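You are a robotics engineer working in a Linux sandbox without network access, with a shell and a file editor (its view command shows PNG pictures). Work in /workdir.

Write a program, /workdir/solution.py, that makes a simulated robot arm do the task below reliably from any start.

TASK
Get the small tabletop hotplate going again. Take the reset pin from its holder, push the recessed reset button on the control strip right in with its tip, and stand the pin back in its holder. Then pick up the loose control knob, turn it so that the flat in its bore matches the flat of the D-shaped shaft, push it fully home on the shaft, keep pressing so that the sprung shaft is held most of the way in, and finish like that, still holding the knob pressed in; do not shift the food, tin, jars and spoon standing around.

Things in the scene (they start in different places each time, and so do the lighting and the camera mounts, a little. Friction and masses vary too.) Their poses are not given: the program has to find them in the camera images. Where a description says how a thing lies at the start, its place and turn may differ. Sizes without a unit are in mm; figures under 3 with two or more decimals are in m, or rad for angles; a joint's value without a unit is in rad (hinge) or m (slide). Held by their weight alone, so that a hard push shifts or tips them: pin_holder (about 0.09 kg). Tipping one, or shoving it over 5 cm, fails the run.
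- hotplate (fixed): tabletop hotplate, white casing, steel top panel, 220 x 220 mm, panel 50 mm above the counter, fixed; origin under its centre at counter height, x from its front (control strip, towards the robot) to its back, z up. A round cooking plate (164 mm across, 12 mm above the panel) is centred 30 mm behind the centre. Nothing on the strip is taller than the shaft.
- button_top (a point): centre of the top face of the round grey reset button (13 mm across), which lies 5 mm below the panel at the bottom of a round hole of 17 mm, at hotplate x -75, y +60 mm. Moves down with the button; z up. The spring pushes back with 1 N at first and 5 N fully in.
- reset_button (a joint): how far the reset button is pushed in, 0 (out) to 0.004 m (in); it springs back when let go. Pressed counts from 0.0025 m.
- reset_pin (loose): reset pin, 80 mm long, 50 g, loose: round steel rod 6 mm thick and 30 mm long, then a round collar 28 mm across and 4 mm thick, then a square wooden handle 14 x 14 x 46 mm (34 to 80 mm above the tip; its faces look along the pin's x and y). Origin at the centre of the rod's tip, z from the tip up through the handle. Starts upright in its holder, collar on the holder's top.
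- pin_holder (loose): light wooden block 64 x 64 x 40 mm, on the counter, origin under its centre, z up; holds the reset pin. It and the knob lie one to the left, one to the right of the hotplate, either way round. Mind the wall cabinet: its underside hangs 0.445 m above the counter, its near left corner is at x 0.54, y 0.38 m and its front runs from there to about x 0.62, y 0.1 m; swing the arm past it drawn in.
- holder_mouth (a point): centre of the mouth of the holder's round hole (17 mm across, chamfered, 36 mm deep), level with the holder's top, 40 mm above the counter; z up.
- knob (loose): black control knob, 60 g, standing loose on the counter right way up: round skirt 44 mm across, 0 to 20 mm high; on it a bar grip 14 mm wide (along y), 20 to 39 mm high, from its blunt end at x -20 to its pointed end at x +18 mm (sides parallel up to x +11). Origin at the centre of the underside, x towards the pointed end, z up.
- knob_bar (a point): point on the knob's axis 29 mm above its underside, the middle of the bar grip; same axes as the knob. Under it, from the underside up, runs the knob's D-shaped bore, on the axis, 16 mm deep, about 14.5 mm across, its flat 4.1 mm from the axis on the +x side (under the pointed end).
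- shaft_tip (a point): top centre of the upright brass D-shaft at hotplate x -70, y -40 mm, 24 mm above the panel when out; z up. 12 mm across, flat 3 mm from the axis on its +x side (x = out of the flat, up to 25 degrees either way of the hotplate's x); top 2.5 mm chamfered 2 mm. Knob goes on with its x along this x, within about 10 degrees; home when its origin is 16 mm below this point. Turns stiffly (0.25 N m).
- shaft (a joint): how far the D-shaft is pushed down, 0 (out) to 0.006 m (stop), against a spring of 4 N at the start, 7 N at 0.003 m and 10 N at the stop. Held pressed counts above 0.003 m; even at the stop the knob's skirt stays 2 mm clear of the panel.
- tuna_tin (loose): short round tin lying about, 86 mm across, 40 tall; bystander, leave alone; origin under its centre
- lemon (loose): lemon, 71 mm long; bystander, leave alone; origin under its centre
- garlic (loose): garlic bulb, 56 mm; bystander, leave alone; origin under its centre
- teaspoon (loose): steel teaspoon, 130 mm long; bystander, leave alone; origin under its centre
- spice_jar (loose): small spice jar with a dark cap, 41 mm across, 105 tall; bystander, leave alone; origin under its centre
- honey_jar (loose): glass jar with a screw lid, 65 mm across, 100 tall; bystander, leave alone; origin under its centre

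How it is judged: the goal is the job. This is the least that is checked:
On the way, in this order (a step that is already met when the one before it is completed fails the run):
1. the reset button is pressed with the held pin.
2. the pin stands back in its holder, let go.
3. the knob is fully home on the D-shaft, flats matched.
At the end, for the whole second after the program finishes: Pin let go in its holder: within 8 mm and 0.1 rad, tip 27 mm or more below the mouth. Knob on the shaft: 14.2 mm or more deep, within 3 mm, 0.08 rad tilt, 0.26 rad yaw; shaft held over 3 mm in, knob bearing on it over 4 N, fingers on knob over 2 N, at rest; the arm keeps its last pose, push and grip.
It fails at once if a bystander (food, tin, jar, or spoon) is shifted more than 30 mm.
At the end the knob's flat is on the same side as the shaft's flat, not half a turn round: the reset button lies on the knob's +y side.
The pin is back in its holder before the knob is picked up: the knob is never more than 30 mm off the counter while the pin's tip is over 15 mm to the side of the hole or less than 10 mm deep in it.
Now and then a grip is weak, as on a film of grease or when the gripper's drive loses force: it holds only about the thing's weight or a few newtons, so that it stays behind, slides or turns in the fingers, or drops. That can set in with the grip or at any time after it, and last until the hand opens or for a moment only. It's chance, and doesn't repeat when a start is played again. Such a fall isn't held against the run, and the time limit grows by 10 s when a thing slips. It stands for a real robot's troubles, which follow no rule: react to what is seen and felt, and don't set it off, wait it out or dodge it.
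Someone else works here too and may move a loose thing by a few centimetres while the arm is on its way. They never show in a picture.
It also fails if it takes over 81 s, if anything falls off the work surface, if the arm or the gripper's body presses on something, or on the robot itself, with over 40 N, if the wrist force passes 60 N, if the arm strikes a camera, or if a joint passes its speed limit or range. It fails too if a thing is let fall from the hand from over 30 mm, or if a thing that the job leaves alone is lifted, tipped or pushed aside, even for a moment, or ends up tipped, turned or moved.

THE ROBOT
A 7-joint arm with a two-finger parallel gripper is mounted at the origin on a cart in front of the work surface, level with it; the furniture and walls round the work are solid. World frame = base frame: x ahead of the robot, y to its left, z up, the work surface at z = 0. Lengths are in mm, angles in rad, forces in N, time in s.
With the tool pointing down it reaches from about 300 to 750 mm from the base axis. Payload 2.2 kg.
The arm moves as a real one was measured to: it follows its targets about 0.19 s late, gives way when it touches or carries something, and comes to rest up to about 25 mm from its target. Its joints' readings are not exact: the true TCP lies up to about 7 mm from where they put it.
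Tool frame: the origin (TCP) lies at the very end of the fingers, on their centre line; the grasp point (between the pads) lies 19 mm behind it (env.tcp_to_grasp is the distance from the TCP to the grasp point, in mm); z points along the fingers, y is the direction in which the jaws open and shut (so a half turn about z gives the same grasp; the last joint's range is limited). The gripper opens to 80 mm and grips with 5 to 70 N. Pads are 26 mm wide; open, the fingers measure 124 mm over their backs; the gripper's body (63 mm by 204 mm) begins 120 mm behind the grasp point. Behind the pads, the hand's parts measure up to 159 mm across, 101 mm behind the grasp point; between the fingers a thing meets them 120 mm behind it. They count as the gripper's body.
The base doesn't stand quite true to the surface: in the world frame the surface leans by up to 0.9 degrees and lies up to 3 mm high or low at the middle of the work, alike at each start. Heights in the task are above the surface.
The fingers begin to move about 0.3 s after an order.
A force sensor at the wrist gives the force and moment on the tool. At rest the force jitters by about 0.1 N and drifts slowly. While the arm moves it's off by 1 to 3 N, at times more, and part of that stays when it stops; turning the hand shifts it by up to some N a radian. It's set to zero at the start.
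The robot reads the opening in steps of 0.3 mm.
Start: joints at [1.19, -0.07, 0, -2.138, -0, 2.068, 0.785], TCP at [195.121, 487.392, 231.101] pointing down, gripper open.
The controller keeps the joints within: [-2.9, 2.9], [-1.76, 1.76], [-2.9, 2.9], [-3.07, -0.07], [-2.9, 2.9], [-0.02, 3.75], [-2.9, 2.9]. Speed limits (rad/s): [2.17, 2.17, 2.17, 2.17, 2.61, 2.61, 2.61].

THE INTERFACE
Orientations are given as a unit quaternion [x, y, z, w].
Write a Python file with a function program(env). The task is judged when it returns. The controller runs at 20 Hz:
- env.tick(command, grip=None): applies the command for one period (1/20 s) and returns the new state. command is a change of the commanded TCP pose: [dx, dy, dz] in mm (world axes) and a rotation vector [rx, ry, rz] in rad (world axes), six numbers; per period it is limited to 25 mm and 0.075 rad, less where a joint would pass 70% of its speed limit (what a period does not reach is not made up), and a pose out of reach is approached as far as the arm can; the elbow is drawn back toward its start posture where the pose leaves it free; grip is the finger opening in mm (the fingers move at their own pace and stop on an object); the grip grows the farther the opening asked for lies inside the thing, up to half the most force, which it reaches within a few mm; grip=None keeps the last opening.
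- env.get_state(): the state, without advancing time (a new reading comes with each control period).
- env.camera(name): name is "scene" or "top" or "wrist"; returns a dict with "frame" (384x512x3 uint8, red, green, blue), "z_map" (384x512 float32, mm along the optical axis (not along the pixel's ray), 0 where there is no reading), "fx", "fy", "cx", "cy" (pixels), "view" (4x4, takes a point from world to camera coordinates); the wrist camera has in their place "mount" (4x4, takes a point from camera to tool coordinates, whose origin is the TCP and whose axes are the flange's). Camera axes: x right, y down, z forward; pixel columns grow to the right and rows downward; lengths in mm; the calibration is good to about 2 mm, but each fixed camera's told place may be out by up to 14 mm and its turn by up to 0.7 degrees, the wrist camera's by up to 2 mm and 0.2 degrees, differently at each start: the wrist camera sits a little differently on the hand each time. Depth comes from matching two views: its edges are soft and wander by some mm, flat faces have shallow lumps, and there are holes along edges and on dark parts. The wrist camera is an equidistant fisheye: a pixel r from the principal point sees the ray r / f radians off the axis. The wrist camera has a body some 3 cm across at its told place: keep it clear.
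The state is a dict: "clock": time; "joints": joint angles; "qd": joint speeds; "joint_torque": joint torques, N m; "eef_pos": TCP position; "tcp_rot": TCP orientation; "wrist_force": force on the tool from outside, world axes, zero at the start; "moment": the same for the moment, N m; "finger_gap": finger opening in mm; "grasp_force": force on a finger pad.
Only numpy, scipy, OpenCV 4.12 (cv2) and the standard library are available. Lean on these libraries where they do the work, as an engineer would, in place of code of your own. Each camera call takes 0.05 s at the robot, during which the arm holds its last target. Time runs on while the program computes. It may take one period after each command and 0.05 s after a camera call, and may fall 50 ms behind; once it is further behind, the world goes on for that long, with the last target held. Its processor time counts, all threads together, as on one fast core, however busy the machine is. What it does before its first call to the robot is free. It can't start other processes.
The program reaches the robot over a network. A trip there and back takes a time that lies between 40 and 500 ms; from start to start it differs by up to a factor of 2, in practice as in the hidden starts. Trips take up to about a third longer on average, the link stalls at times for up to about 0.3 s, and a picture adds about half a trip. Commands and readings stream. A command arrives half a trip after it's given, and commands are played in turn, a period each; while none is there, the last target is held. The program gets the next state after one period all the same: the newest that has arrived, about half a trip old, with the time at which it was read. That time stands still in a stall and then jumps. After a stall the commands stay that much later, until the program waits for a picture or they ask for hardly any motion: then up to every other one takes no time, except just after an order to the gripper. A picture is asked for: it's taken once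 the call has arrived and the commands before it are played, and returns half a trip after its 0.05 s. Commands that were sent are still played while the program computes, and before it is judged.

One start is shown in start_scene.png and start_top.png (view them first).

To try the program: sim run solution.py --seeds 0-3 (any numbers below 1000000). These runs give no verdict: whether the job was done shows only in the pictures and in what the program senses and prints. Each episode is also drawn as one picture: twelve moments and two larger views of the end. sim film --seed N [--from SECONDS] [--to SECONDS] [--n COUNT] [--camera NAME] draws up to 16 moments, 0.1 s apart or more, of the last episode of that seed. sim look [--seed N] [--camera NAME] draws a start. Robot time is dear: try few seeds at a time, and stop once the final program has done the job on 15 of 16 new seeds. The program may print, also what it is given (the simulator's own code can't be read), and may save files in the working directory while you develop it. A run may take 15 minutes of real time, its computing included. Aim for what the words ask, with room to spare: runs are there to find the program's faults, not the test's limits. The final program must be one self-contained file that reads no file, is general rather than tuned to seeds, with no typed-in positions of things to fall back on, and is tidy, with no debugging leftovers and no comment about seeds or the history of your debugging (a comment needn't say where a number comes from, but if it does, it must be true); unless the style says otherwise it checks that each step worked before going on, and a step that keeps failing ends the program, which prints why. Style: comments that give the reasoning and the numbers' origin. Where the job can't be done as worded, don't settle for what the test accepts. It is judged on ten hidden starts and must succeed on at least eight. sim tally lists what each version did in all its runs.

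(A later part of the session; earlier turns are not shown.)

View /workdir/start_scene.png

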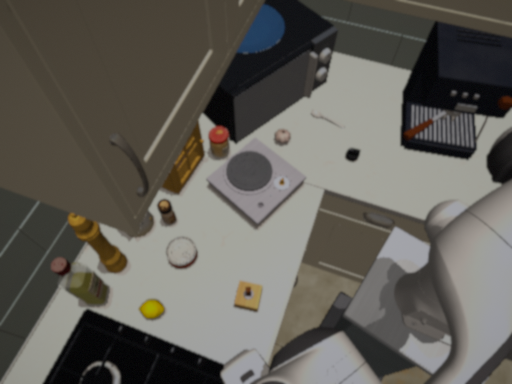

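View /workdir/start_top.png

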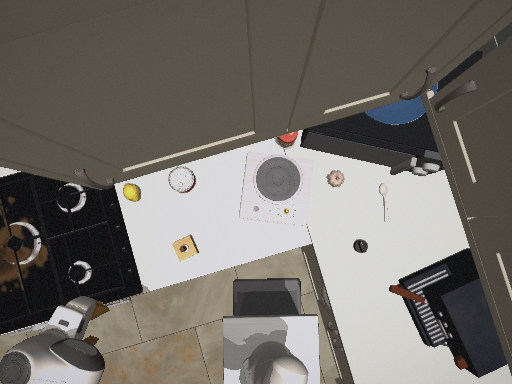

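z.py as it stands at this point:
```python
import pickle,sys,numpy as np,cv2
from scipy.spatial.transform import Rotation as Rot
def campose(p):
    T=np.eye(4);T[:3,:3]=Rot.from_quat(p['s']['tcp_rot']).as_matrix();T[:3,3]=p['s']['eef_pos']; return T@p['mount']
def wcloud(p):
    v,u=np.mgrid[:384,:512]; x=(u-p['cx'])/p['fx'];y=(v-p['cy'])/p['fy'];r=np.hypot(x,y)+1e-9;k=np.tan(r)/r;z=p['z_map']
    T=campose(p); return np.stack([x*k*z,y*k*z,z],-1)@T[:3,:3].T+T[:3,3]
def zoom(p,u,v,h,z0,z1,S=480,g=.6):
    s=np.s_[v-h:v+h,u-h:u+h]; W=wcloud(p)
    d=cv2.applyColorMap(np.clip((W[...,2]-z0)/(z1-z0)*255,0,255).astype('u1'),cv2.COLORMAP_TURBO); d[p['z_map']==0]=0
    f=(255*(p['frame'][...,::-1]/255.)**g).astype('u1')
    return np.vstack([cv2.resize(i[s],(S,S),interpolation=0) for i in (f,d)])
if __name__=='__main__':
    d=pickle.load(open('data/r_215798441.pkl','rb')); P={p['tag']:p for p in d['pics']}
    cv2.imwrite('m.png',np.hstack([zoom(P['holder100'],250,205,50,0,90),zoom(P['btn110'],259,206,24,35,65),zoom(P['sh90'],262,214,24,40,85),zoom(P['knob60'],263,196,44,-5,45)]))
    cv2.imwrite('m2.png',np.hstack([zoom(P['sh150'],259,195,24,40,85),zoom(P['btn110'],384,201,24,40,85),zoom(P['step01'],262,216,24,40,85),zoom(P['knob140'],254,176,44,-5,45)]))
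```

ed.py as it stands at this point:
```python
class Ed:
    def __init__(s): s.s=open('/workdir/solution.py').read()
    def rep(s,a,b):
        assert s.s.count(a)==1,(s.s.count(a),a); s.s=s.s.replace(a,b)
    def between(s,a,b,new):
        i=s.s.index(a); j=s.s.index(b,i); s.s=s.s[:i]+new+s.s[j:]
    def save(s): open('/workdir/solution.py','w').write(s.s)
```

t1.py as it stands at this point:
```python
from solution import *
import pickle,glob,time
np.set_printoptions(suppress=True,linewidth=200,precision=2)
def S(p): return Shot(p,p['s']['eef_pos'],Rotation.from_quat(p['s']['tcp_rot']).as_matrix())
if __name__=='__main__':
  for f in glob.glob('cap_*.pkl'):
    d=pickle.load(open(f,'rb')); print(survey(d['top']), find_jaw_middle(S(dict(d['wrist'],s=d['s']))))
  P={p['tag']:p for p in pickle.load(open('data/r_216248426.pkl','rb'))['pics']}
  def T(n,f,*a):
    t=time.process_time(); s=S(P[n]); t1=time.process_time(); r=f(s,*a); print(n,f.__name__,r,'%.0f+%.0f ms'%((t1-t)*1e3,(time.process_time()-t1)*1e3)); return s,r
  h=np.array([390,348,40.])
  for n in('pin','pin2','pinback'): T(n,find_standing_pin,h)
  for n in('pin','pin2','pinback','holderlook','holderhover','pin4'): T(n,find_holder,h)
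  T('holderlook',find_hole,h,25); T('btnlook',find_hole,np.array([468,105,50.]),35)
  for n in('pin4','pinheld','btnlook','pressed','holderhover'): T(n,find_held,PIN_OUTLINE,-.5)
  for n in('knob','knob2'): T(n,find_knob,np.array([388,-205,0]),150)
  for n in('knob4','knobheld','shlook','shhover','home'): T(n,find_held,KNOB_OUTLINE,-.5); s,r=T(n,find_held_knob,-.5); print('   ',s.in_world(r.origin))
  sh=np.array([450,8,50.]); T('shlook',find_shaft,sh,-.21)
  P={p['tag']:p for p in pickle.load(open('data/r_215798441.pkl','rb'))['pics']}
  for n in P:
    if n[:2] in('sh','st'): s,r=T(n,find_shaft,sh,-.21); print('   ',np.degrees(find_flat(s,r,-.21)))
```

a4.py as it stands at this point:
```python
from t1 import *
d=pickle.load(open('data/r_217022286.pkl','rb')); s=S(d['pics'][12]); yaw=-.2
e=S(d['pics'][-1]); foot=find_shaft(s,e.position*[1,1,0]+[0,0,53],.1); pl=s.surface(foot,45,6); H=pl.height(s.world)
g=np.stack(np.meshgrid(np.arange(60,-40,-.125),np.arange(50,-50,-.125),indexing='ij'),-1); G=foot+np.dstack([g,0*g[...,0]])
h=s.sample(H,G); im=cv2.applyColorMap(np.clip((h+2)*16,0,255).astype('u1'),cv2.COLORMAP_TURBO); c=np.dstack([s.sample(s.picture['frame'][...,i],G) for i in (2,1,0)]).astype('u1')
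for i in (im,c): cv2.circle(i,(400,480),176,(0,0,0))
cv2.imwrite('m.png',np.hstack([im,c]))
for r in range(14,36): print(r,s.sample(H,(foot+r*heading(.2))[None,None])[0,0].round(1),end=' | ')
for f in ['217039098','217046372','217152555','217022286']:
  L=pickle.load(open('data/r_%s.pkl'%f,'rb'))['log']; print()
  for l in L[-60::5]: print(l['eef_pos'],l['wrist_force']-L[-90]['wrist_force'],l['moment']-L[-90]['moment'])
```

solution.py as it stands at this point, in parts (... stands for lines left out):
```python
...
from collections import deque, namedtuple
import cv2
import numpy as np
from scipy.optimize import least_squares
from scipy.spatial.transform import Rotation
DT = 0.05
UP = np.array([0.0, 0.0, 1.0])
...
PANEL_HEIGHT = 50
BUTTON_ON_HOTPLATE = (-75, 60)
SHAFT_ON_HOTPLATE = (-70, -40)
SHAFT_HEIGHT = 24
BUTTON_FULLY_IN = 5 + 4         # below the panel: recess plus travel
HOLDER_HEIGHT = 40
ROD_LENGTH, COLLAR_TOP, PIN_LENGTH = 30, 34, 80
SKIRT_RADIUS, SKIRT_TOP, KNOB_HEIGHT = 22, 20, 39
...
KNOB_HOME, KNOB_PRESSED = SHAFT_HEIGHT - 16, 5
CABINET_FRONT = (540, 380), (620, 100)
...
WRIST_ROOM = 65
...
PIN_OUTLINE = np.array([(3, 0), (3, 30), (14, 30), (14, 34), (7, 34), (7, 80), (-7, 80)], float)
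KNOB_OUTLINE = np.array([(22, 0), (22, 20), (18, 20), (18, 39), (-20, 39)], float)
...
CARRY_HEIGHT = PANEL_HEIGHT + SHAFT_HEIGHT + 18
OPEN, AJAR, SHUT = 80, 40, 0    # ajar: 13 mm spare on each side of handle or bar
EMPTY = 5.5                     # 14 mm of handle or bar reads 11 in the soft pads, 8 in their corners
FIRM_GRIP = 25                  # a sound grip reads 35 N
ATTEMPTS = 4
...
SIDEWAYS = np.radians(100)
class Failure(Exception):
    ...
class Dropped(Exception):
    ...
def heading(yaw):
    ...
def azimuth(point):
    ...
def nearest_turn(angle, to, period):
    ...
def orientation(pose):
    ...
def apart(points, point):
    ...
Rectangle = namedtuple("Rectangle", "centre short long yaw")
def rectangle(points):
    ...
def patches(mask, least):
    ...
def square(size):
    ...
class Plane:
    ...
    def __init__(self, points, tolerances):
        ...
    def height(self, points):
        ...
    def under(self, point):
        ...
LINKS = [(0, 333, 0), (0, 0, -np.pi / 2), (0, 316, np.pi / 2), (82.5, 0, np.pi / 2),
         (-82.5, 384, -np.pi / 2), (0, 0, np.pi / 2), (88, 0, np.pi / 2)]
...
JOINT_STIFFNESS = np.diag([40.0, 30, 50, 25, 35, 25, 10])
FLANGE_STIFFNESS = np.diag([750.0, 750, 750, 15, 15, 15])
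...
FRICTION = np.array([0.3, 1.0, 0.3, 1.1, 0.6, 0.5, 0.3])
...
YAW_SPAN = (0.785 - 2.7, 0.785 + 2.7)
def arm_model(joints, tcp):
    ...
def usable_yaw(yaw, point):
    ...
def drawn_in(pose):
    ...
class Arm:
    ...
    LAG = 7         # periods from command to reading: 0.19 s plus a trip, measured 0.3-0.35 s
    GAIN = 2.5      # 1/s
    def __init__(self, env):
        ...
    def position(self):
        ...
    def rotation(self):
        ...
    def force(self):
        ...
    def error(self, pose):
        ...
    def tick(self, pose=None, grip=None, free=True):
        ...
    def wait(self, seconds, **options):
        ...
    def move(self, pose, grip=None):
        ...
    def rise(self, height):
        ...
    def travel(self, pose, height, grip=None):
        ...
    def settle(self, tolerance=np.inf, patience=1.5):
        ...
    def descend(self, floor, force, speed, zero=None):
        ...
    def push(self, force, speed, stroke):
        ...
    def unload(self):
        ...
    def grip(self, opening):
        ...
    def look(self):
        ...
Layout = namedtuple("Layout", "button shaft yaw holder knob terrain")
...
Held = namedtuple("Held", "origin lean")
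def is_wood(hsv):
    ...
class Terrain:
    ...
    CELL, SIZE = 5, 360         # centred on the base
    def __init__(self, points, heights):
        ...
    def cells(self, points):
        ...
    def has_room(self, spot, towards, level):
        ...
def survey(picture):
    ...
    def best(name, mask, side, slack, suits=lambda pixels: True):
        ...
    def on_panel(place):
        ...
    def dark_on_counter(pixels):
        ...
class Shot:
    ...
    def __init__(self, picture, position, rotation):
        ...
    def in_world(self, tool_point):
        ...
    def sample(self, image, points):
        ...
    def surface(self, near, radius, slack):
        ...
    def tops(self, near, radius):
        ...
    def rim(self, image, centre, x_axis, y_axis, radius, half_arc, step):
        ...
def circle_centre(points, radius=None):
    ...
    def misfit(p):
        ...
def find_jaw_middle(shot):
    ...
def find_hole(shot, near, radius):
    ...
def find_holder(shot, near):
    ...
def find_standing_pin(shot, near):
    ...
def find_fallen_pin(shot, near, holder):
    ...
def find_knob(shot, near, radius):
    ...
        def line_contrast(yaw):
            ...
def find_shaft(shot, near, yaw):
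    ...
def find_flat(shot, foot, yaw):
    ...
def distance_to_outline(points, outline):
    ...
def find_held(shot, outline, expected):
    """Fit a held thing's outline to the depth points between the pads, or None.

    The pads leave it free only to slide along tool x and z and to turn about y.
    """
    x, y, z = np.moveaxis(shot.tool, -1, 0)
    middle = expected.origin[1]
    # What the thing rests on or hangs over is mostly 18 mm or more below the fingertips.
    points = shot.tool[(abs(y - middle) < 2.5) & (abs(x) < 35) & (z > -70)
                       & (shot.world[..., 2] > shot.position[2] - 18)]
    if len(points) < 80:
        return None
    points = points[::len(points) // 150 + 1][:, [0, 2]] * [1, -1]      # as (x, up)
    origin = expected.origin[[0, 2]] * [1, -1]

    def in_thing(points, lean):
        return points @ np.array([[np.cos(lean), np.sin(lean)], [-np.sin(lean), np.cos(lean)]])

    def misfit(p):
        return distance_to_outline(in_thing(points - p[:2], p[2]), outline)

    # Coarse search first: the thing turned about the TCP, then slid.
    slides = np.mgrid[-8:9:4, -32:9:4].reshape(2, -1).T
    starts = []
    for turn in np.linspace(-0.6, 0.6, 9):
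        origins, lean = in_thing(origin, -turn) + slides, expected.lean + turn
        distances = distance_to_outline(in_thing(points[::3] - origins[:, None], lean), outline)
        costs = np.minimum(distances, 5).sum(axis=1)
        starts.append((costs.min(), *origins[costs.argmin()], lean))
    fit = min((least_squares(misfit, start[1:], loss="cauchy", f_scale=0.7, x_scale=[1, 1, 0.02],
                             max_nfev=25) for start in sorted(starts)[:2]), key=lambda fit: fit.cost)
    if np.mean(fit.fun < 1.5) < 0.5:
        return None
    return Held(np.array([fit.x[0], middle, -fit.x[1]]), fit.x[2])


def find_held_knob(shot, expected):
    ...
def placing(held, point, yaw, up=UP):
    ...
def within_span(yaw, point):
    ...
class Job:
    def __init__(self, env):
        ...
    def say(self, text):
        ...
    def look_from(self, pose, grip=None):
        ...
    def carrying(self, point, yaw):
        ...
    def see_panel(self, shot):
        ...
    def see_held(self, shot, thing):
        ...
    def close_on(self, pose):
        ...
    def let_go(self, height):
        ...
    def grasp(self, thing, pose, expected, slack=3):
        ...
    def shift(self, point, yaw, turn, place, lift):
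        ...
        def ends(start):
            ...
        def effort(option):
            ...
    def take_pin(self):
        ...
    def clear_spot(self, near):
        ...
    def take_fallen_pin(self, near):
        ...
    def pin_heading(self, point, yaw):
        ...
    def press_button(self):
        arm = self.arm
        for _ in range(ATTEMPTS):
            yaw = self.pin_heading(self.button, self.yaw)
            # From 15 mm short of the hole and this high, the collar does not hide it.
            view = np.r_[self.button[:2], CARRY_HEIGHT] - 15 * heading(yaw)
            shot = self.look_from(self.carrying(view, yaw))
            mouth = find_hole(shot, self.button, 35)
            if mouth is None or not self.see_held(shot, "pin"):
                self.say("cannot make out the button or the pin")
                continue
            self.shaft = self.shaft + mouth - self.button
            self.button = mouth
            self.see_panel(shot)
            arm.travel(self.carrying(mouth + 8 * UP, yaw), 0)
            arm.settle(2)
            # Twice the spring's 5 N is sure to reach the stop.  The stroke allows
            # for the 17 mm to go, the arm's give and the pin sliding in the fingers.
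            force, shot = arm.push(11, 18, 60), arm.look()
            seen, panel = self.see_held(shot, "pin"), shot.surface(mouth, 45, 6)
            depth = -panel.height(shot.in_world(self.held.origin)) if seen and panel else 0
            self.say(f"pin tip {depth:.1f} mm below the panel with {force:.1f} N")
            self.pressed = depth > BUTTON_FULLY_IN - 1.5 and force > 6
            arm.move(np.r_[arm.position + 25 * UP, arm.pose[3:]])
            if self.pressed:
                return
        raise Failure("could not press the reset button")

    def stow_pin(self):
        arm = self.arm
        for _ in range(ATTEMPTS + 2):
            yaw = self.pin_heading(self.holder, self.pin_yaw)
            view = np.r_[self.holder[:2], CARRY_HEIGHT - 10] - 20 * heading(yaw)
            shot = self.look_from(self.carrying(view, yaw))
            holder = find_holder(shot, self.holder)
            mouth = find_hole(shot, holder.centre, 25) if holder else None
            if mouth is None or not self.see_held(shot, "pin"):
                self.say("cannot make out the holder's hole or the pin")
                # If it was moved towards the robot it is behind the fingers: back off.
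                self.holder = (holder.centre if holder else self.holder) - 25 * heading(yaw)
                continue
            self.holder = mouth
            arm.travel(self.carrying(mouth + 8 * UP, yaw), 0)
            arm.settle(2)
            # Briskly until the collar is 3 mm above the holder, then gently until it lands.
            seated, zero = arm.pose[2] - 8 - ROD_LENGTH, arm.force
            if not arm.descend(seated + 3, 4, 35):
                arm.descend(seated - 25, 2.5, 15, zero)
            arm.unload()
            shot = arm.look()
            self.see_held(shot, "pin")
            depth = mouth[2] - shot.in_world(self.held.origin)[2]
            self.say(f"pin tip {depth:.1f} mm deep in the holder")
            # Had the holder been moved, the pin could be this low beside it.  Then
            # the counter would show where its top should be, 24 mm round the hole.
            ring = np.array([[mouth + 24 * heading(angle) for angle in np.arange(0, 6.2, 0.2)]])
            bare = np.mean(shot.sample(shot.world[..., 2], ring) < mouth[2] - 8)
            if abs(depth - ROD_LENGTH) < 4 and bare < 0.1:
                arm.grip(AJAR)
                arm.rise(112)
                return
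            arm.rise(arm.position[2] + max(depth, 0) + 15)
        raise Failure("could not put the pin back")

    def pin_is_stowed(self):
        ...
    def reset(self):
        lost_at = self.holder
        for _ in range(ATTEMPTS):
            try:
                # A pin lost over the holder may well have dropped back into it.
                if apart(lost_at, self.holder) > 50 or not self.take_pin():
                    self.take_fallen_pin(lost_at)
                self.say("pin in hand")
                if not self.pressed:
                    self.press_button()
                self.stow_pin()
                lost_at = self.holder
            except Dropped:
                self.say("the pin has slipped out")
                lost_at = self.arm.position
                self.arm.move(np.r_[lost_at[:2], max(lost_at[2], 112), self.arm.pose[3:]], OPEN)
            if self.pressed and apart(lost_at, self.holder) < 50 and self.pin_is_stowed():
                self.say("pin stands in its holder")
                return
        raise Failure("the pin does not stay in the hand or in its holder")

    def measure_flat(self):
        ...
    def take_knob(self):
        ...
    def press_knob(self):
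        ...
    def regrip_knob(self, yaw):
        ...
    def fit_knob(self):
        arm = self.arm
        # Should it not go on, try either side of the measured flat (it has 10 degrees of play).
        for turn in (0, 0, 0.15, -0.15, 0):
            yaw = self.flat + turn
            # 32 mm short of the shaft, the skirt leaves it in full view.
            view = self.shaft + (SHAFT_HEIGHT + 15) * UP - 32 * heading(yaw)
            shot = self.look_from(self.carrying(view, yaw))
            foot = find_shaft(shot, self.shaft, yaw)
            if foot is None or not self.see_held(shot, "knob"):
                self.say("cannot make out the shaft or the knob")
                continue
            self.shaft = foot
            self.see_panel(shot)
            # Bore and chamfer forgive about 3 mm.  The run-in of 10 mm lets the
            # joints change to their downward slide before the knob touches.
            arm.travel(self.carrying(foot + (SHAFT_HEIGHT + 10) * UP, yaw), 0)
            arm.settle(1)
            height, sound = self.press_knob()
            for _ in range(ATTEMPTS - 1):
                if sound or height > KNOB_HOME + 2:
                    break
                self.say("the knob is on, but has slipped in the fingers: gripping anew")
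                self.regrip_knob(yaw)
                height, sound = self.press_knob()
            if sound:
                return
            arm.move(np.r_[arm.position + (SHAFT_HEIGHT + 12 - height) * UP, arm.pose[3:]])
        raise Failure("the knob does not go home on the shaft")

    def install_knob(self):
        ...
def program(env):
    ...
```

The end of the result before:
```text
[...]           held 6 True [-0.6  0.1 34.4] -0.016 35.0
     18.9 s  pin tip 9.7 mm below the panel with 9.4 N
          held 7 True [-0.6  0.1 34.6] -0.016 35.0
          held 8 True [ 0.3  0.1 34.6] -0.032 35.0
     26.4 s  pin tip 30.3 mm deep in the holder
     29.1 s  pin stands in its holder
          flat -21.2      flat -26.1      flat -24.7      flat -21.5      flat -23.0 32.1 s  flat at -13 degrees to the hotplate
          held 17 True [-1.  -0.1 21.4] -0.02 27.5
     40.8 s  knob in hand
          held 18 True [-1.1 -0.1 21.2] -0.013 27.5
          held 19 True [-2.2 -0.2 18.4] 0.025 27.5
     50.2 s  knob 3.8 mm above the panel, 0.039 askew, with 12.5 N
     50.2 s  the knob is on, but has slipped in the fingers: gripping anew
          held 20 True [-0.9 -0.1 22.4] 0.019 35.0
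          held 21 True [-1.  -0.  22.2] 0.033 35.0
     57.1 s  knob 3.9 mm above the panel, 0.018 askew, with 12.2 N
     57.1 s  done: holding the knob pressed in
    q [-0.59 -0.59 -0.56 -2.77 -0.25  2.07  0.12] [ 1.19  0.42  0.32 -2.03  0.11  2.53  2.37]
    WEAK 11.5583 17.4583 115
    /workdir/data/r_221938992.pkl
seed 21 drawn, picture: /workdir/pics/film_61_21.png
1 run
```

```bash
cd /workdir; python3 -c "
from z import *
d=pickle.load(open('data/r_221765438.pkl','rb')); P=d['pics']
def zz(t,lo,hi,u=259,v=205,h=75): z=P[t]['s']['eef_pos'][2]; print(P[t]['s']['eef_pos'],P[t]['s']['finger_gap']); return zoom(P[t],u,v,h,z+lo,z+hi)
cv2.imwrite('m.png',np.hstack([zz(i,-60,45) for i in (7,8,9,12)]))"
```

View /workdir/m.png

```text
[355.53022366 307.37968586 118.65058891] 10.26
[332.83212044 300.72190949 117.88865905] 10.26
[376.06245844 313.01071957  76.85842743] 9.99
[389.25289346 307.89093083 113.1488305 ] 9.99
```

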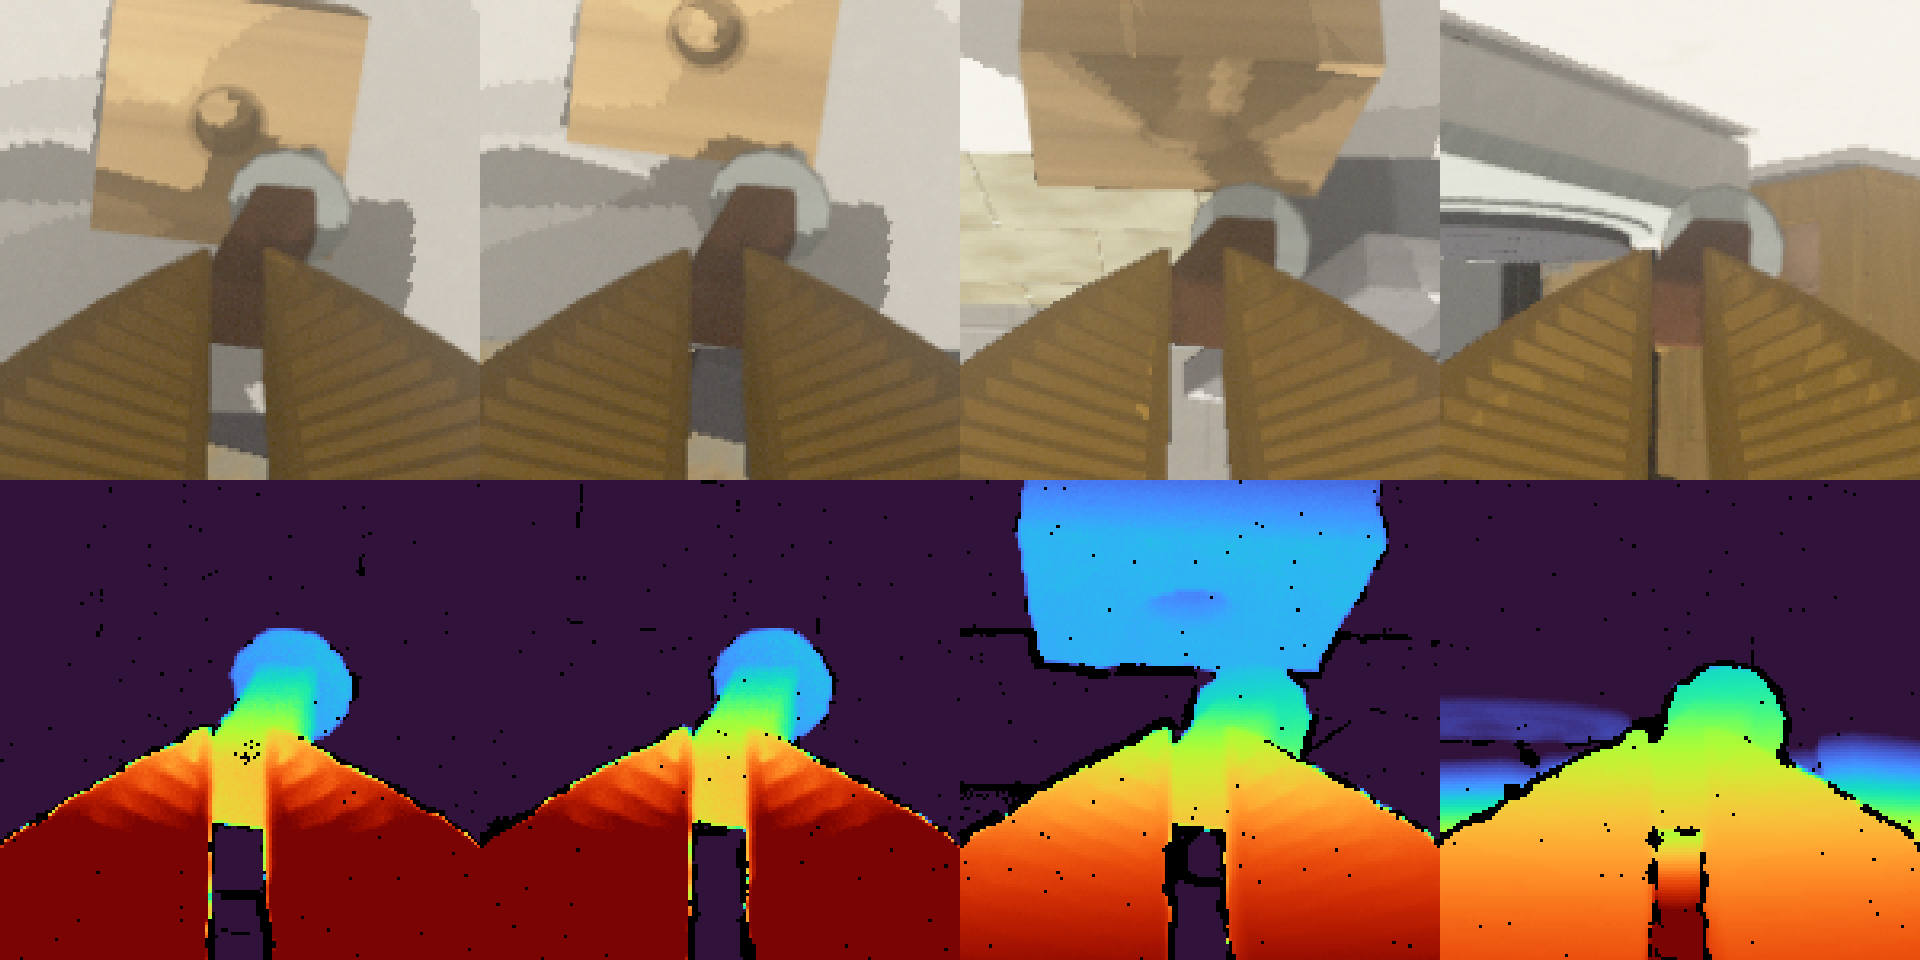

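```bash
cd /workdir; python3 - <<'E'
from ed import Ed
e=Ed()
e.between("    # What the thing rests on or hangs","    if len(points) < 80",'''    # Leave out the background: whatever the thing hangs over is below the shaft's top,
    # and whatever it is pushed against is mostly 18 mm or more below the fingertips.
    background = min(PANEL_HEIGHT + SHAFT_HEIGHT + 7, shot.position[2] - 18)
    points = shot.tool[(abs(y - middle) < 2.5) & (abs(x) < 35) & (z > -70)
                       & (shot.world[..., 2] > background)]
''')
e.rep("np.mgrid[-8:9:4, -32:9:4]","np.mgrid[-8:9:4, -40:21:4]")
e.rep("np.mean(fit.fun < 1.5) < 0.5","np.mean(fit.fun < 1.5) < 0.6")
e.rep('''        for _ in range(ATTEMPTS):
            yaw = self.pin_heading(self.button, self.yaw)''','''        for attempt in range(ATTEMPTS):
            yaw = self.pin_heading(self.button, self.yaw)''')
e.rep("CARRY_HEIGHT] - 15 * heading(yaw)","CARRY_HEIGHT] - (15 + 8 * attempt) * heading(yaw)")
e.s=e.s.replace('if mouth is None or not self.see_held(shot, "pin"):','if not self.see_held(shot, "pin") or mouth is None:').replace('if foot is None or not self.see_held(shot, "knob"):','if not self.see_held(shot, "knob") or foot is None:')
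e.save()
E
cat > t4.py <<'E'
from t1 import *
import solution
ls=solution.least_squares
for f,items in (('221550970',[(4,0),(7,1),(8,1),(9,1),(10,1),(11,1),(20,2),(21,2),(22,2)]),('218922833',[(4,0),(5,0),(6,0),(7,0),(8,0),(17,2),(18,2),(19,2)]),('221765438',[(7,0),(8,0)]),('220403023',[(-1,2)]),('221247903',[(4,0),(22,2)])):
    d=pickle.load(open('data/r_%s.pkl'%f,'rb')); m=find_jaw_middle(S(d['pics'][1]))
    for i,k in items:
        g={}; src=open('solution.py').read().replace("    if np.mean(fit.fun < 1.5)","    print('in',round(np.mean(fit.fun<1.5),2),end=' ')\n    if np.mean(fit.fun < 1.5)"); exec(src,g)
        ex=[Held(np.array([0,m,36.]),0),Held(np.array([32,m,32.]),-.8),Held(np.array([0,m,21.5]),0)][k]
        print(f,i,g['find_held'](S(d['pics'][i]),KNOB_OUTLINE if k==2 else PIN_OUTLINE,ex))
E
python3 t4.py; sed -n '/^# -* the job/,$p' solution.py
```

```text
in 0.72 221550970 4 Held(origin=array([ 1.17,  1.09, 37.29]), lean=np.float64(-0.02787088788474951))
in 0.96 221550970 7 Held(origin=array([33.34,  1.09, 28.1 ]), lean=np.float64(-0.9126894413956788))
in 0.93 221550970 8 Held(origin=array([31.07,  1.09, 31.31]), lean=np.float64(-0.8760215033827607))
in 0.91 221550970 9 Held(origin=array([28.96,  1.09, 32.28]), lean=np.float64(-0.835903436892794))
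in 0.91 221550970 10 Held(origin=array([30.73,  1.09, 31.25]), lean=np.float64(-0.8680317601606977))
in 0.76 221550970 11 Held(origin=array([30.96,  1.09, 30.52]), lean=np.float64(-0.8844732663957903))
in 0.93 221550970 20 Held(origin=array([ 0.3 ,  1.09, 20.78]), lean=np.float64(-0.03555109121684297))
in 0.94 221550970 21 Held(origin=array([ 0.01,  1.09, 22.9 ]), lean=np.float64(-0.03353838090651619))
in 0.94 221550970 22 Held(origin=array([ 0.05,  1.09, 22.84]), lean=np.float64(-0.034703059633338446))
in 0.68 218922833 4 Held(origin=array([-0.08,  0.24, 35.53]), lean=np.float64(-0.016747899215803257))
in 0.98 218922833 5 Held(origin=array([-0.58,  0.24, 35.39]), lean=np.float64(-0.008003938752702245))
in 0.92 218922833 6 Held(origin=array([-10.29,   0.24,  33.2 ]), lean=np.float64(0.16157521961088805))
in 0.95 218922833 7 Held(origin=array([-7.76,  0.24, 35.55]), lean=np.float64(0.09808254360813522))
in 0.73 218922833 8 Held(origin=array([-6.26,  0.24, 35.14]), lean=np.float64(0.06742731422858946))
in 0.97 218922833 17 Held(origin=array([-2.22,  0.24, 21.66]), lean=np.float64(-0.018021689512325287))
in 0.96 218922833 18 Held(origin=array([-2.19,  0.24, 21.64]), lean=np.float64(-0.02027800870027817))
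in 0.96 218922833 19 Held(origin=array([-2.6 ,  0.24, 21.32]), lean=np.float64(-0.008056756404294822))
in 0.9 221765438 7 Held(origin=array([13.53, -0.34, 72.52]), lean=np.float64(-0.17902528298077983))
in 0.89 221765438 8 Held(origin=array([15.36, -0.34, 72.01]), lean=np.float64(-0.20684358332120092))
in 0.72 220403023 -1 Held(origin=array([-13.02,  -0.53,  16.64]), lean=np.float64(0.19713037471666656))
in 0.73 221247903 4 Held(origin=array([-0.27,  0.07, 45.42]), lean=np.float64(-0.038008787138693524))
in 0.97 221247903 22 Held(origin=array([-2.76,  0.07, 22.12]), lean=np.float64(0.1122496468396085))
# ---------------------------------------------------------------- the job

def placing(held, point, yaw, up=UP):
    """The pose that puts a held thing's origin at the point, with its z along `up`."""
    pose = np.r_[point, yaw, up @ heading(yaw) - held.lean]
    pose[:3] -= orientation(pose).apply(held.origin)
    return pose


def within_span(yaw, point):
    return YAW_SPAN[0] < usable_yaw(yaw, point) - azimuth(point) < YAW_SPAN[1]


class Job:
    def __init__(self, env):
        self.arm = Arm(env)
        (self.button, self.shaft, self.yaw, self.holder, self.knob,
         self.terrain) = survey(env.camera("top"))
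        self.jaws = Held(np.array([0, find_jaw_middle(self.arm.look()), 0]), 0)
        self.held = None
        self.pressed = False
        self.up = UP
        self.flat = self.yaw
        self.pin_yaw = azimuth(self.holder)

    def say(self, text):
        print(f"{self.arm.state['clock']:5.1f} s  {text}")

    def look_from(self, pose, grip=None):
        """Go there with the hand or its load at carrying height, and take a picture."""
        load = -orientation(pose).apply(self.held.origin)[2] if self.arm.holding else 0
        # An empty hand must also clear the standing pin, 90 mm tall.
        self.arm.travel(drawn_in(pose) if pose[2] > 60 else pose, CARRY_HEIGHT + max(load, 18), grip)
        self.arm.settle()
        return self.arm.look()

    def carrying(self, point, yaw):
        return placing(self.held, point, yaw, self.up)

    def see_panel(self, shot):
        """The panel's plane, or None.  It leans some 0.02 in the arm's readings, so take `up` from it."""
        panel = shot.surface(self.shaft, 130, 8)
        if panel:
            self.up = np.r_[-panel.k[:2], 1]
        return panel

    def see_held(self, shot, thing):
        """Update how the thing sits in the fingers: it may have slid or turned."""
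        if thing == "pin":
            held = find_held(shot, PIN_OUTLINE, self.held)
        else:
            held = find_held_knob(shot, self.held)
        self.held = held or self.held
        return held is not None

    def close_on(self, pose):
        """From just above, lower the hand to the pose and grip; tells whether it holds something."""
        arm = self.arm
        pose = np.r_[pose[:3], usable_yaw(pose[3], pose), pose[4]]
        arm.move(np.r_[pose[:2], arm.pose[2], pose[3:]])
        # Slanted, the arm is about twice as stiff, so it must come down more slowly.
        if not arm.descend(pose[2], 5, 30 if pose[4] else 45):
            arm.settle(1.5, 0.6)
            arm.grip(SHUT)
        return arm.holding

    def let_go(self, height):
        self.arm.unload()
        self.arm.grip(AJAR)
        self.arm.rise(height)

    def grasp(self, thing, pose, expected, slack=3):
        """Grip and try the grip; on failure the hand is left ajar above the thing.

        The trial lift is 12 mm, so a thing that slips out drops harmlessly back.
        """
        arm, above = self.arm, self.arm.pose[2]
        self.held = Held(expected.origin + self.jaws.origin, expected.lean)
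        if self.close_on(pose):
            try:
                arm.rise(pose[2] + 12)
                arm.wait(0.4)
                if (self.see_held(arm.look(), thing) and arm.state["grasp_force"] > FIRM_GRIP
                        and abs(self.held.origin[2] - expected.origin[2]) < slack
                        and abs(self.held.lean - expected.lean) < slack / 25):
                    return True
                arm.descend(pose[2], 3, 20)
                arm.wait(0.3, free=False)
            except Dropped:
                pass
        self.say(f"no sound grip on the {thing}")
        self.let_go(above)
        return False

    def shift(self, point, yaw, turn, place, lift):
        """Grip a thing from straight above, lift it, turn it and set it down at the place."""
        arm = self.arm

        def ends(start):
            return usable_yaw(start, point), usable_yaw(start + turn, place)

        def effort(option):
            """Total turning of the wrist, up to where it heads along `yaw` as turned."""
            start, end = option
            feasible = within_span(start, point) and within_span(end, place)
            return np.abs(np.diff([arm.pose[3], start, end, ends(yaw)[1]])).sum() + 20 * (not feasible)

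        start, end = min(ends(yaw), ends(yaw + np.pi), key=effort)      # either half turn grips alike
        pose, goal = placing(self.jaws, point, start), placing(self.jaws, place, end)
        arm.travel(pose + [0, 0, 25 + lift / 2, 0, 0], CARRY_HEIGHT + 18, AJAR)
        if self.close_on(pose):
            try:
                arm.rise(max(pose[2], goal[2]) + lift)
                arm.move(np.r_[goal[:2], arm.pose[2], goal[3:]])
                arm.move(goal + [0, 0, 12, 0, 0])
                arm.descend(goal[2] + 1, 4, 30)
                arm.wait(0.3, free=False)
            except Dropped:
                pass
        self.let_go(arm.position[2] + 45)

    def take_pin(self):
        """Grip the handle with the fingertips 2 mm above the collar, which then stops any sliding.

        Tells whether the pin was in its holder to be taken.
        """
        pose = np.r_[self.holder[:2], 112, self.pin_yaw, 0]
        aimed, misses = None, 0
        for _ in range(3 * ATTEMPTS):
            shot = self.look_from(pose, OPEN if aimed is None else AJAR)
            found = find_standing_pin(shot, pose)
            if found is None:
                # Moved behind a finger, or fallen?  Look once more, from further back.
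                aimed, misses = None, misses + 1
                holder = find_holder(shot, pose)
                if misses > 1 or (holder and holder.short > 59):
                    return False
                back = (holder.centre if holder else pose[:3]) - 25 * heading(pose[3])
                pose = np.r_[back[:2], 125, pose[3:]]
                continue
            top, yaw = found
            self.holder = top * [1, 1, 0]
            self.pin_yaw = nearest_turn(yaw, azimuth(top) if aimed is None else pose[3], np.pi / 2)
            # Go down only when two looks agree: someone may have moved it meanwhile.
            if aimed is not None and apart(top, aimed) < 4:
                depth = COLLAR_TOP + 2
                grip = placing(self.jaws, top - (PIN_LENGTH - depth) * UP, self.pin_yaw)
                if self.grasp("pin", grip, Held(depth * UP, 0)):
                    return True
            aimed, pose = top, placing(self.jaws, top + 10 * UP, self.pin_yaw)
        raise Failure("could not get hold of the pin")

    def clear_spot(self, near):
        """The nearest place on the counter where the hand has room to slant over the pin.

        Only the left side is searched: slanting towards the middle from there, the wrist
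        stays over free space, and the pin can be stood up without another turn.
        """
        spots = [radius * heading(angle) for radius in range(400, 521, 20)
                 for angle in np.arange(0.15, 0.95, 0.04)]
        for spot in sorted(spots, key=lambda spot: apart(spot, near)):
            if self.terrain.has_room(spot, azimuth(spot) - SIDEWAYS, 0):
                return spot
        raise Failure("no room to pick up the fallen pin")

    def take_fallen_pin(self, near):
        """Grip a lying pin with the hand slanting 45 degrees over the handle's end.

        Slanting the hand 45 degrees the other way then stands the pin upright.
        """
        arm, misses, laid_out = self.arm, 0, False
        for _ in range(2 * ATTEMPTS):
            # From behind the place, so that the fingers hide none of it.
            yaw = arm.pose[3] if not misses and within_span(arm.pose[3], near) else azimuth(near)
            view = near - (30 + 30 * misses) * heading(yaw)
            shot = self.look_from(np.r_[view[:2], 135 + 30 * misses, yaw, 0], OPEN)
            found = find_fallen_pin(shot, near, self.holder)
            if found is None:
                misses += 1
                if misses > 2:
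                    raise Failure("cannot find the fallen pin")
                continue
            (near, axis), misses = found, 0
            tilt, towards = np.arccos(axis[2]), azimuth(axis)
            sideways = near[1] > 50 and abs(nearest_turn(towards - azimuth(near) + SIDEWAYS, 0, 2 * np.pi)) < 0.3
            # The handle's middle is 10 mm above what the pin lies on.
            ready = sideways and (laid_out or self.terrain.has_room(near, towards, near[2] - 10))
            if tilt > 1 and not ready:
                self.say("laying the fallen pin out where the hand has room")
                spot = self.clear_spot(near)
                # The fingertips go down to 1 mm above what it lies on, and lift it
                # to about 80 mm, over the shaft.
                turn = azimuth(spot) - SIDEWAYS - towards
                self.shift(near - 9 * UP, towards + np.pi, turn, spot + 4 * UP, 30 if near[2] > 30 else 80)
                near, laid_out = spot, True
                continue
            # The fingertips go 46 mm from the tip and 3.5 mm under the axis: that is as
            # deep as their corners allow, between the collar and the counter.
            slant = min(tilt / 2, np.pi / 4)
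            pose = np.r_[near - 11 * axis - 3.5 * UP, towards + np.pi, -slant]
            lean = slant - tilt
            arm.travel(pose + [0, 0, 45, 0, 0], pose[2] + 45, AJAR)
            arm.settle(3, 2.5)
            if self.grasp("pin", pose, Held(46 * np.array([-np.sin(lean), 0, np.cos(lean)]), lean), 12):
                return
        raise Failure("could not get hold of the fallen pin")

    def pin_heading(self, point, yaw):
        """The tool's yaw for standing the pin at a point: `yaw`, unless the hand must slant."""
        return azimuth(point) + SIDEWAYS if self.held.lean < -0.5 else yaw

    def press_button(self):
        arm = self.arm
        for attempt in range(ATTEMPTS):
            yaw = self.pin_heading(self.button, self.yaw)
            # From 15 mm short of the hole and this high, the collar does not hide it.
            view = np.r_[self.button[:2], CARRY_HEIGHT] - (15 + 8 * attempt) * heading(yaw)
            shot = self.look_from(self.carrying(view, yaw))
            mouth = find_hole(shot, self.button, 35)
            if not self.see_held(shot, "pin") or mouth is None:
                self.say("cannot make out the button or the pin")
                continue
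            self.shaft = self.shaft + mouth - self.button
            self.button = mouth
            self.see_panel(shot)
            arm.travel(self.carrying(mouth + 8 * UP, yaw), 0)
            arm.settle(2)
            # Twice the spring's 5 N is sure to reach the stop.  The stroke allows
            # for the 17 mm to go, the arm's give and the pin sliding in the fingers.
            force, shot = arm.push(11, 18, 60), arm.look()
            seen, panel = self.see_held(shot, "pin"), shot.surface(mouth, 45, 6)
            depth = -panel.height(shot.in_world(self.held.origin)) if seen and panel else 0
            self.say(f"pin tip {depth:.1f} mm below the panel with {force:.1f} N")
            self.pressed = depth > BUTTON_FULLY_IN - 1.5 and force > 6
            arm.move(np.r_[arm.position + 25 * UP, arm.pose[3:]])
            if self.pressed:
                return
        raise Failure("could not press the reset button")

    def stow_pin(self):
        arm = self.arm
        for _ in range(ATTEMPTS + 2):
            yaw = self.pin_heading(self.holder, self.pin_yaw)
            view = np.r_[self.holder[:2], CARRY_HEIGHT - 10] - 20 * heading(yaw)
            shot = self.look_from(self.carrying(view, yaw))
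            holder = find_holder(shot, self.holder)
            mouth = find_hole(shot, holder.centre, 25) if holder else None
            if not self.see_held(shot, "pin") or mouth is None:
                self.say("cannot make out the holder's hole or the pin")
                # If it was moved towards the robot it is behind the fingers: back off.
                self.holder = (holder.centre if holder else self.holder) - 25 * heading(yaw)
                continue
            self.holder = mouth
            arm.travel(self.carrying(mouth + 8 * UP, yaw), 0)
            arm.settle(2)
            # Briskly until the collar is 3 mm above the holder, then gently until it lands.
            seated, zero = arm.pose[2] - 8 - ROD_LENGTH, arm.force
            if not arm.descend(seated + 3, 4, 35):
                arm.descend(seated - 25, 2.5, 15, zero)
            arm.unload()
            shot = arm.look()
            self.see_held(shot, "pin")
            depth = mouth[2] - shot.in_world(self.held.origin)[2]
            self.say(f"pin tip {depth:.1f} mm deep in the holder")
            # Had the holder been moved, the pin could be this low beside it.  Then
            # the counter would show where its top should be, 24 mm round the hole.
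            ring = np.array([[mouth + 24 * heading(angle) for angle in np.arange(0, 6.2, 0.2)]])
            bare = np.mean(shot.sample(shot.world[..., 2], ring) < mouth[2] - 8)
            if abs(depth - ROD_LENGTH) < 4 and bare < 0.1:
                arm.grip(AJAR)
                arm.rise(112)
                return
            arm.rise(arm.position[2] + max(depth, 0) + 15)
        raise Failure("could not put the pin back")

    def pin_is_stowed(self):
        shot = self.look_from(np.r_[self.holder[:2], 112, self.pin_yaw, 0], OPEN)
        pin, holder = find_standing_pin(shot, self.holder), find_holder(shot, self.holder)
        return bool(pin and holder and apart(pin[0], holder.centre) < 10
                    and abs(pin[0][2] - holder.centre[2] - (PIN_LENGTH - ROD_LENGTH)) < 3)

    def reset(self):
        lost_at = self.holder
        for _ in range(ATTEMPTS):
            try:
                # A pin lost over the holder may well have dropped back into it.
                if apart(lost_at, self.holder) > 50 or not self.take_pin():
                    self.take_fallen_pin(lost_at)
                self.say("pin in hand")
                if not self.pressed:
                    self.press_button()
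                self.stow_pin()
                lost_at = self.holder
            except Dropped:
                self.say("the pin has slipped out")
                lost_at = self.arm.position
                self.arm.move(np.r_[lost_at[:2], max(lost_at[2], 112), self.arm.pose[3:]], OPEN)
            if self.pressed and apart(lost_at, self.holder) < 50 and self.pin_is_stowed():
                self.say("pin stands in its holder")
                return
        raise Failure("the pin does not stay in the hand or in its holder")

    def measure_flat(self):
        """Look at the flat with the hand empty: the knob would hide it from all useful angles."""
        for _ in range(ATTEMPTS):
            # 15 mm past the shaft the camera is 80 mm out from the flat and sees it well.
            view = self.shaft + (SHAFT_HEIGHT + 25) * UP + 15 * heading(self.yaw)
            shots = [self.look_from(np.r_[view, self.yaw, 0], OPEN)]
            foot = find_shaft(shots[0], self.shaft, self.yaw)
            if foot is None:
                continue
            self.shaft = foot
            # One picture is good to about 2.5 degrees, so take the median of five.
            shots += [self.arm.look() for _ in range(4)]
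            yaws = [find_flat(shot, foot, self.yaw) for shot in shots]
            yaws = [yaw for yaw in yaws if yaw is not None and abs(yaw - self.yaw) < 0.65]
            if len(yaws) >= 3:
                self.flat = np.median(yaws)
                self.say(f"flat at {np.degrees(self.flat - self.yaw):.0f} degrees to the hotplate")
                return
        raise Failure("cannot make out the shaft's flat")

    def take_knob(self):
        """Grip the bar, tool x along the knob's x, fingertips 1.5 mm above the skirt."""
        pose = np.r_[self.knob[:2], self.knob[2] + 85, azimuth(self.knob), 0]
        aimed, misses = None, 0
        for _ in range(3 * ATTEMPTS):
            found = find_knob(self.look_from(pose, OPEN if aimed is None else AJAR), pose, 200)
            if found is None:
                # Moved behind a finger?  Look from higher up and further back.
                aimed, misses = None, misses + 1
                if misses > 3:
                    raise Failure("cannot find the knob standing upright")
                pose = np.r_[pose[:3] - 30 * heading(pose[3]), pose[3:]]
                pose[2] = min(pose[2] + 40, 190)
                continue
            top, yaw = found
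            self.knob = top - KNOB_HEIGHT * UP
            depth = SKIRT_TOP + 1.5
            if not within_span(yaw, top):
                self.say("turning the knob to where the wrist can follow it")
                self.shift(self.knob + depth * UP, yaw, 1.3, self.knob + depth * UP, 12)
                aimed, pose = None, self.arm.pose
                continue
            # Go down only when two looks agree, as for the pin.
            if (aimed is not None and apart(top, aimed) < 4
                    and abs(nearest_turn(yaw - pose[3], 0, 2 * np.pi)) < 0.2):
                if self.grasp("knob", placing(self.jaws, self.knob + depth * UP, yaw), Held(depth * UP, 0)):
                    return
            aimed, pose = top, placing(self.jaws, top + 10 * UP, yaw)
        raise Failure("could not get hold of the knob")

    def press_knob(self):
        """Push the knob down.  Returns how high its underside is seen above the panel,
        and whether it is firmly held there, square and with the full force."""
        # The shaft's stop is met at 10 N.  Some 3 N more keep it there even if
        # the fingers later slide the 1.5 mm down onto the skirt.
        force, shot = self.arm.push(13.5, 14, 75), self.arm.look()
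        seen, panel = self.see_held(shot, "knob"), self.see_panel(shot)
        if not (seen and panel):
            return SHAFT_HEIGHT, False
        height = panel.height(shot.in_world(self.held.origin))
        axis = shot.rotation @ [np.sin(self.held.lean), 0, -np.cos(self.held.lean)]
        tilt = np.linalg.norm(np.cross(axis, self.up))
        self.say(f"knob {height:.1f} mm above the panel, {tilt:.3f} askew, with {force:.1f} N")
        return height, (height < KNOB_PRESSED and force > 9 and tilt < 0.05
                        and abs(self.held.origin[0]) < 8 and self.arm.state["grasp_force"] > FIRM_GRIP)

    def regrip_knob(self, yaw):
        """Let the shaft carry the knob, grip it afresh, and set it square again."""
        arm, depth = self.arm, SKIRT_TOP + 1.5
        pose = placing(self.jaws, self.shaft + (KNOB_HOME + depth) * UP, yaw, self.up)
        arm.move(np.r_[arm.position[:2], pose[2] + 1, arm.pose[3:]])
        arm.grip(AJAR)
        arm.move(pose)
        arm.settle(1.5, 0.6)
        arm.grip(SHUT)
        if not arm.holding:
            raise Dropped
        # Left alone on the shaft, it tips by up to the bore's play (0.11 was seen).
        self.held = Held(self.jaws.origin + depth * UP, 0)
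        self.see_held(arm.look(), "knob")
        arm.move(self.carrying(self.shaft + (KNOB_HOME + 2) * UP, yaw))
        arm.wait(0.4, free=False)

    def fit_knob(self):
        arm = self.arm
        # Should it not go on, try either side of the measured flat (it has 10 degrees of play).
        for turn in (0, 0, 0.15, -0.15, 0):
            yaw = self.flat + turn
            # 32 mm short of the shaft, the skirt leaves it in full view.
            view = self.shaft + (SHAFT_HEIGHT + 15) * UP - 32 * heading(yaw)
            shot = self.look_from(self.carrying(view, yaw))
            foot = find_shaft(shot, self.shaft, yaw)
            if not self.see_held(shot, "knob") or foot is None:
                self.say("cannot make out the shaft or the knob")
                continue
            self.shaft = foot
            self.see_panel(shot)
            # Bore and chamfer forgive about 3 mm.  The run-in of 10 mm lets the
            # joints change to their downward slide before the knob touches.
            arm.travel(self.carrying(foot + (SHAFT_HEIGHT + 10) * UP, yaw), 0)
            arm.settle(1)
            height, sound = self.press_knob()
            for _ in range(ATTEMPTS - 1):
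                if sound or height > KNOB_HOME + 2:
                    break
                self.say("the knob is on, but has slipped in the fingers: gripping anew")
                self.regrip_knob(yaw)
                height, sound = self.press_knob()
            if sound:
                return
            arm.move(np.r_[arm.position + (SHAFT_HEIGHT + 12 - height) * UP, arm.pose[3:]])
        raise Failure("the knob does not go home on the shaft")

    def install_knob(self):
        self.measure_flat()
        for _ in range(ATTEMPTS):
            try:
                self.take_knob()
                self.say("knob in hand")
                self.fit_knob()
                return
            except Dropped:
                self.say("the knob has slipped out")
                # It may lie on the hotplate now, so look for it from that much higher.
                self.knob = np.r_[self.arm.position[:2], PANEL_HEIGHT]
        raise Failure("the knob does not stay in the hand")


def program(env):
    try:
        job = Job(env)
        job.reset()
        job.install_knob()
        job.say("done: holding the knob pressed in")
    except Failure as failure:
        print("giving up:", failure)
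```

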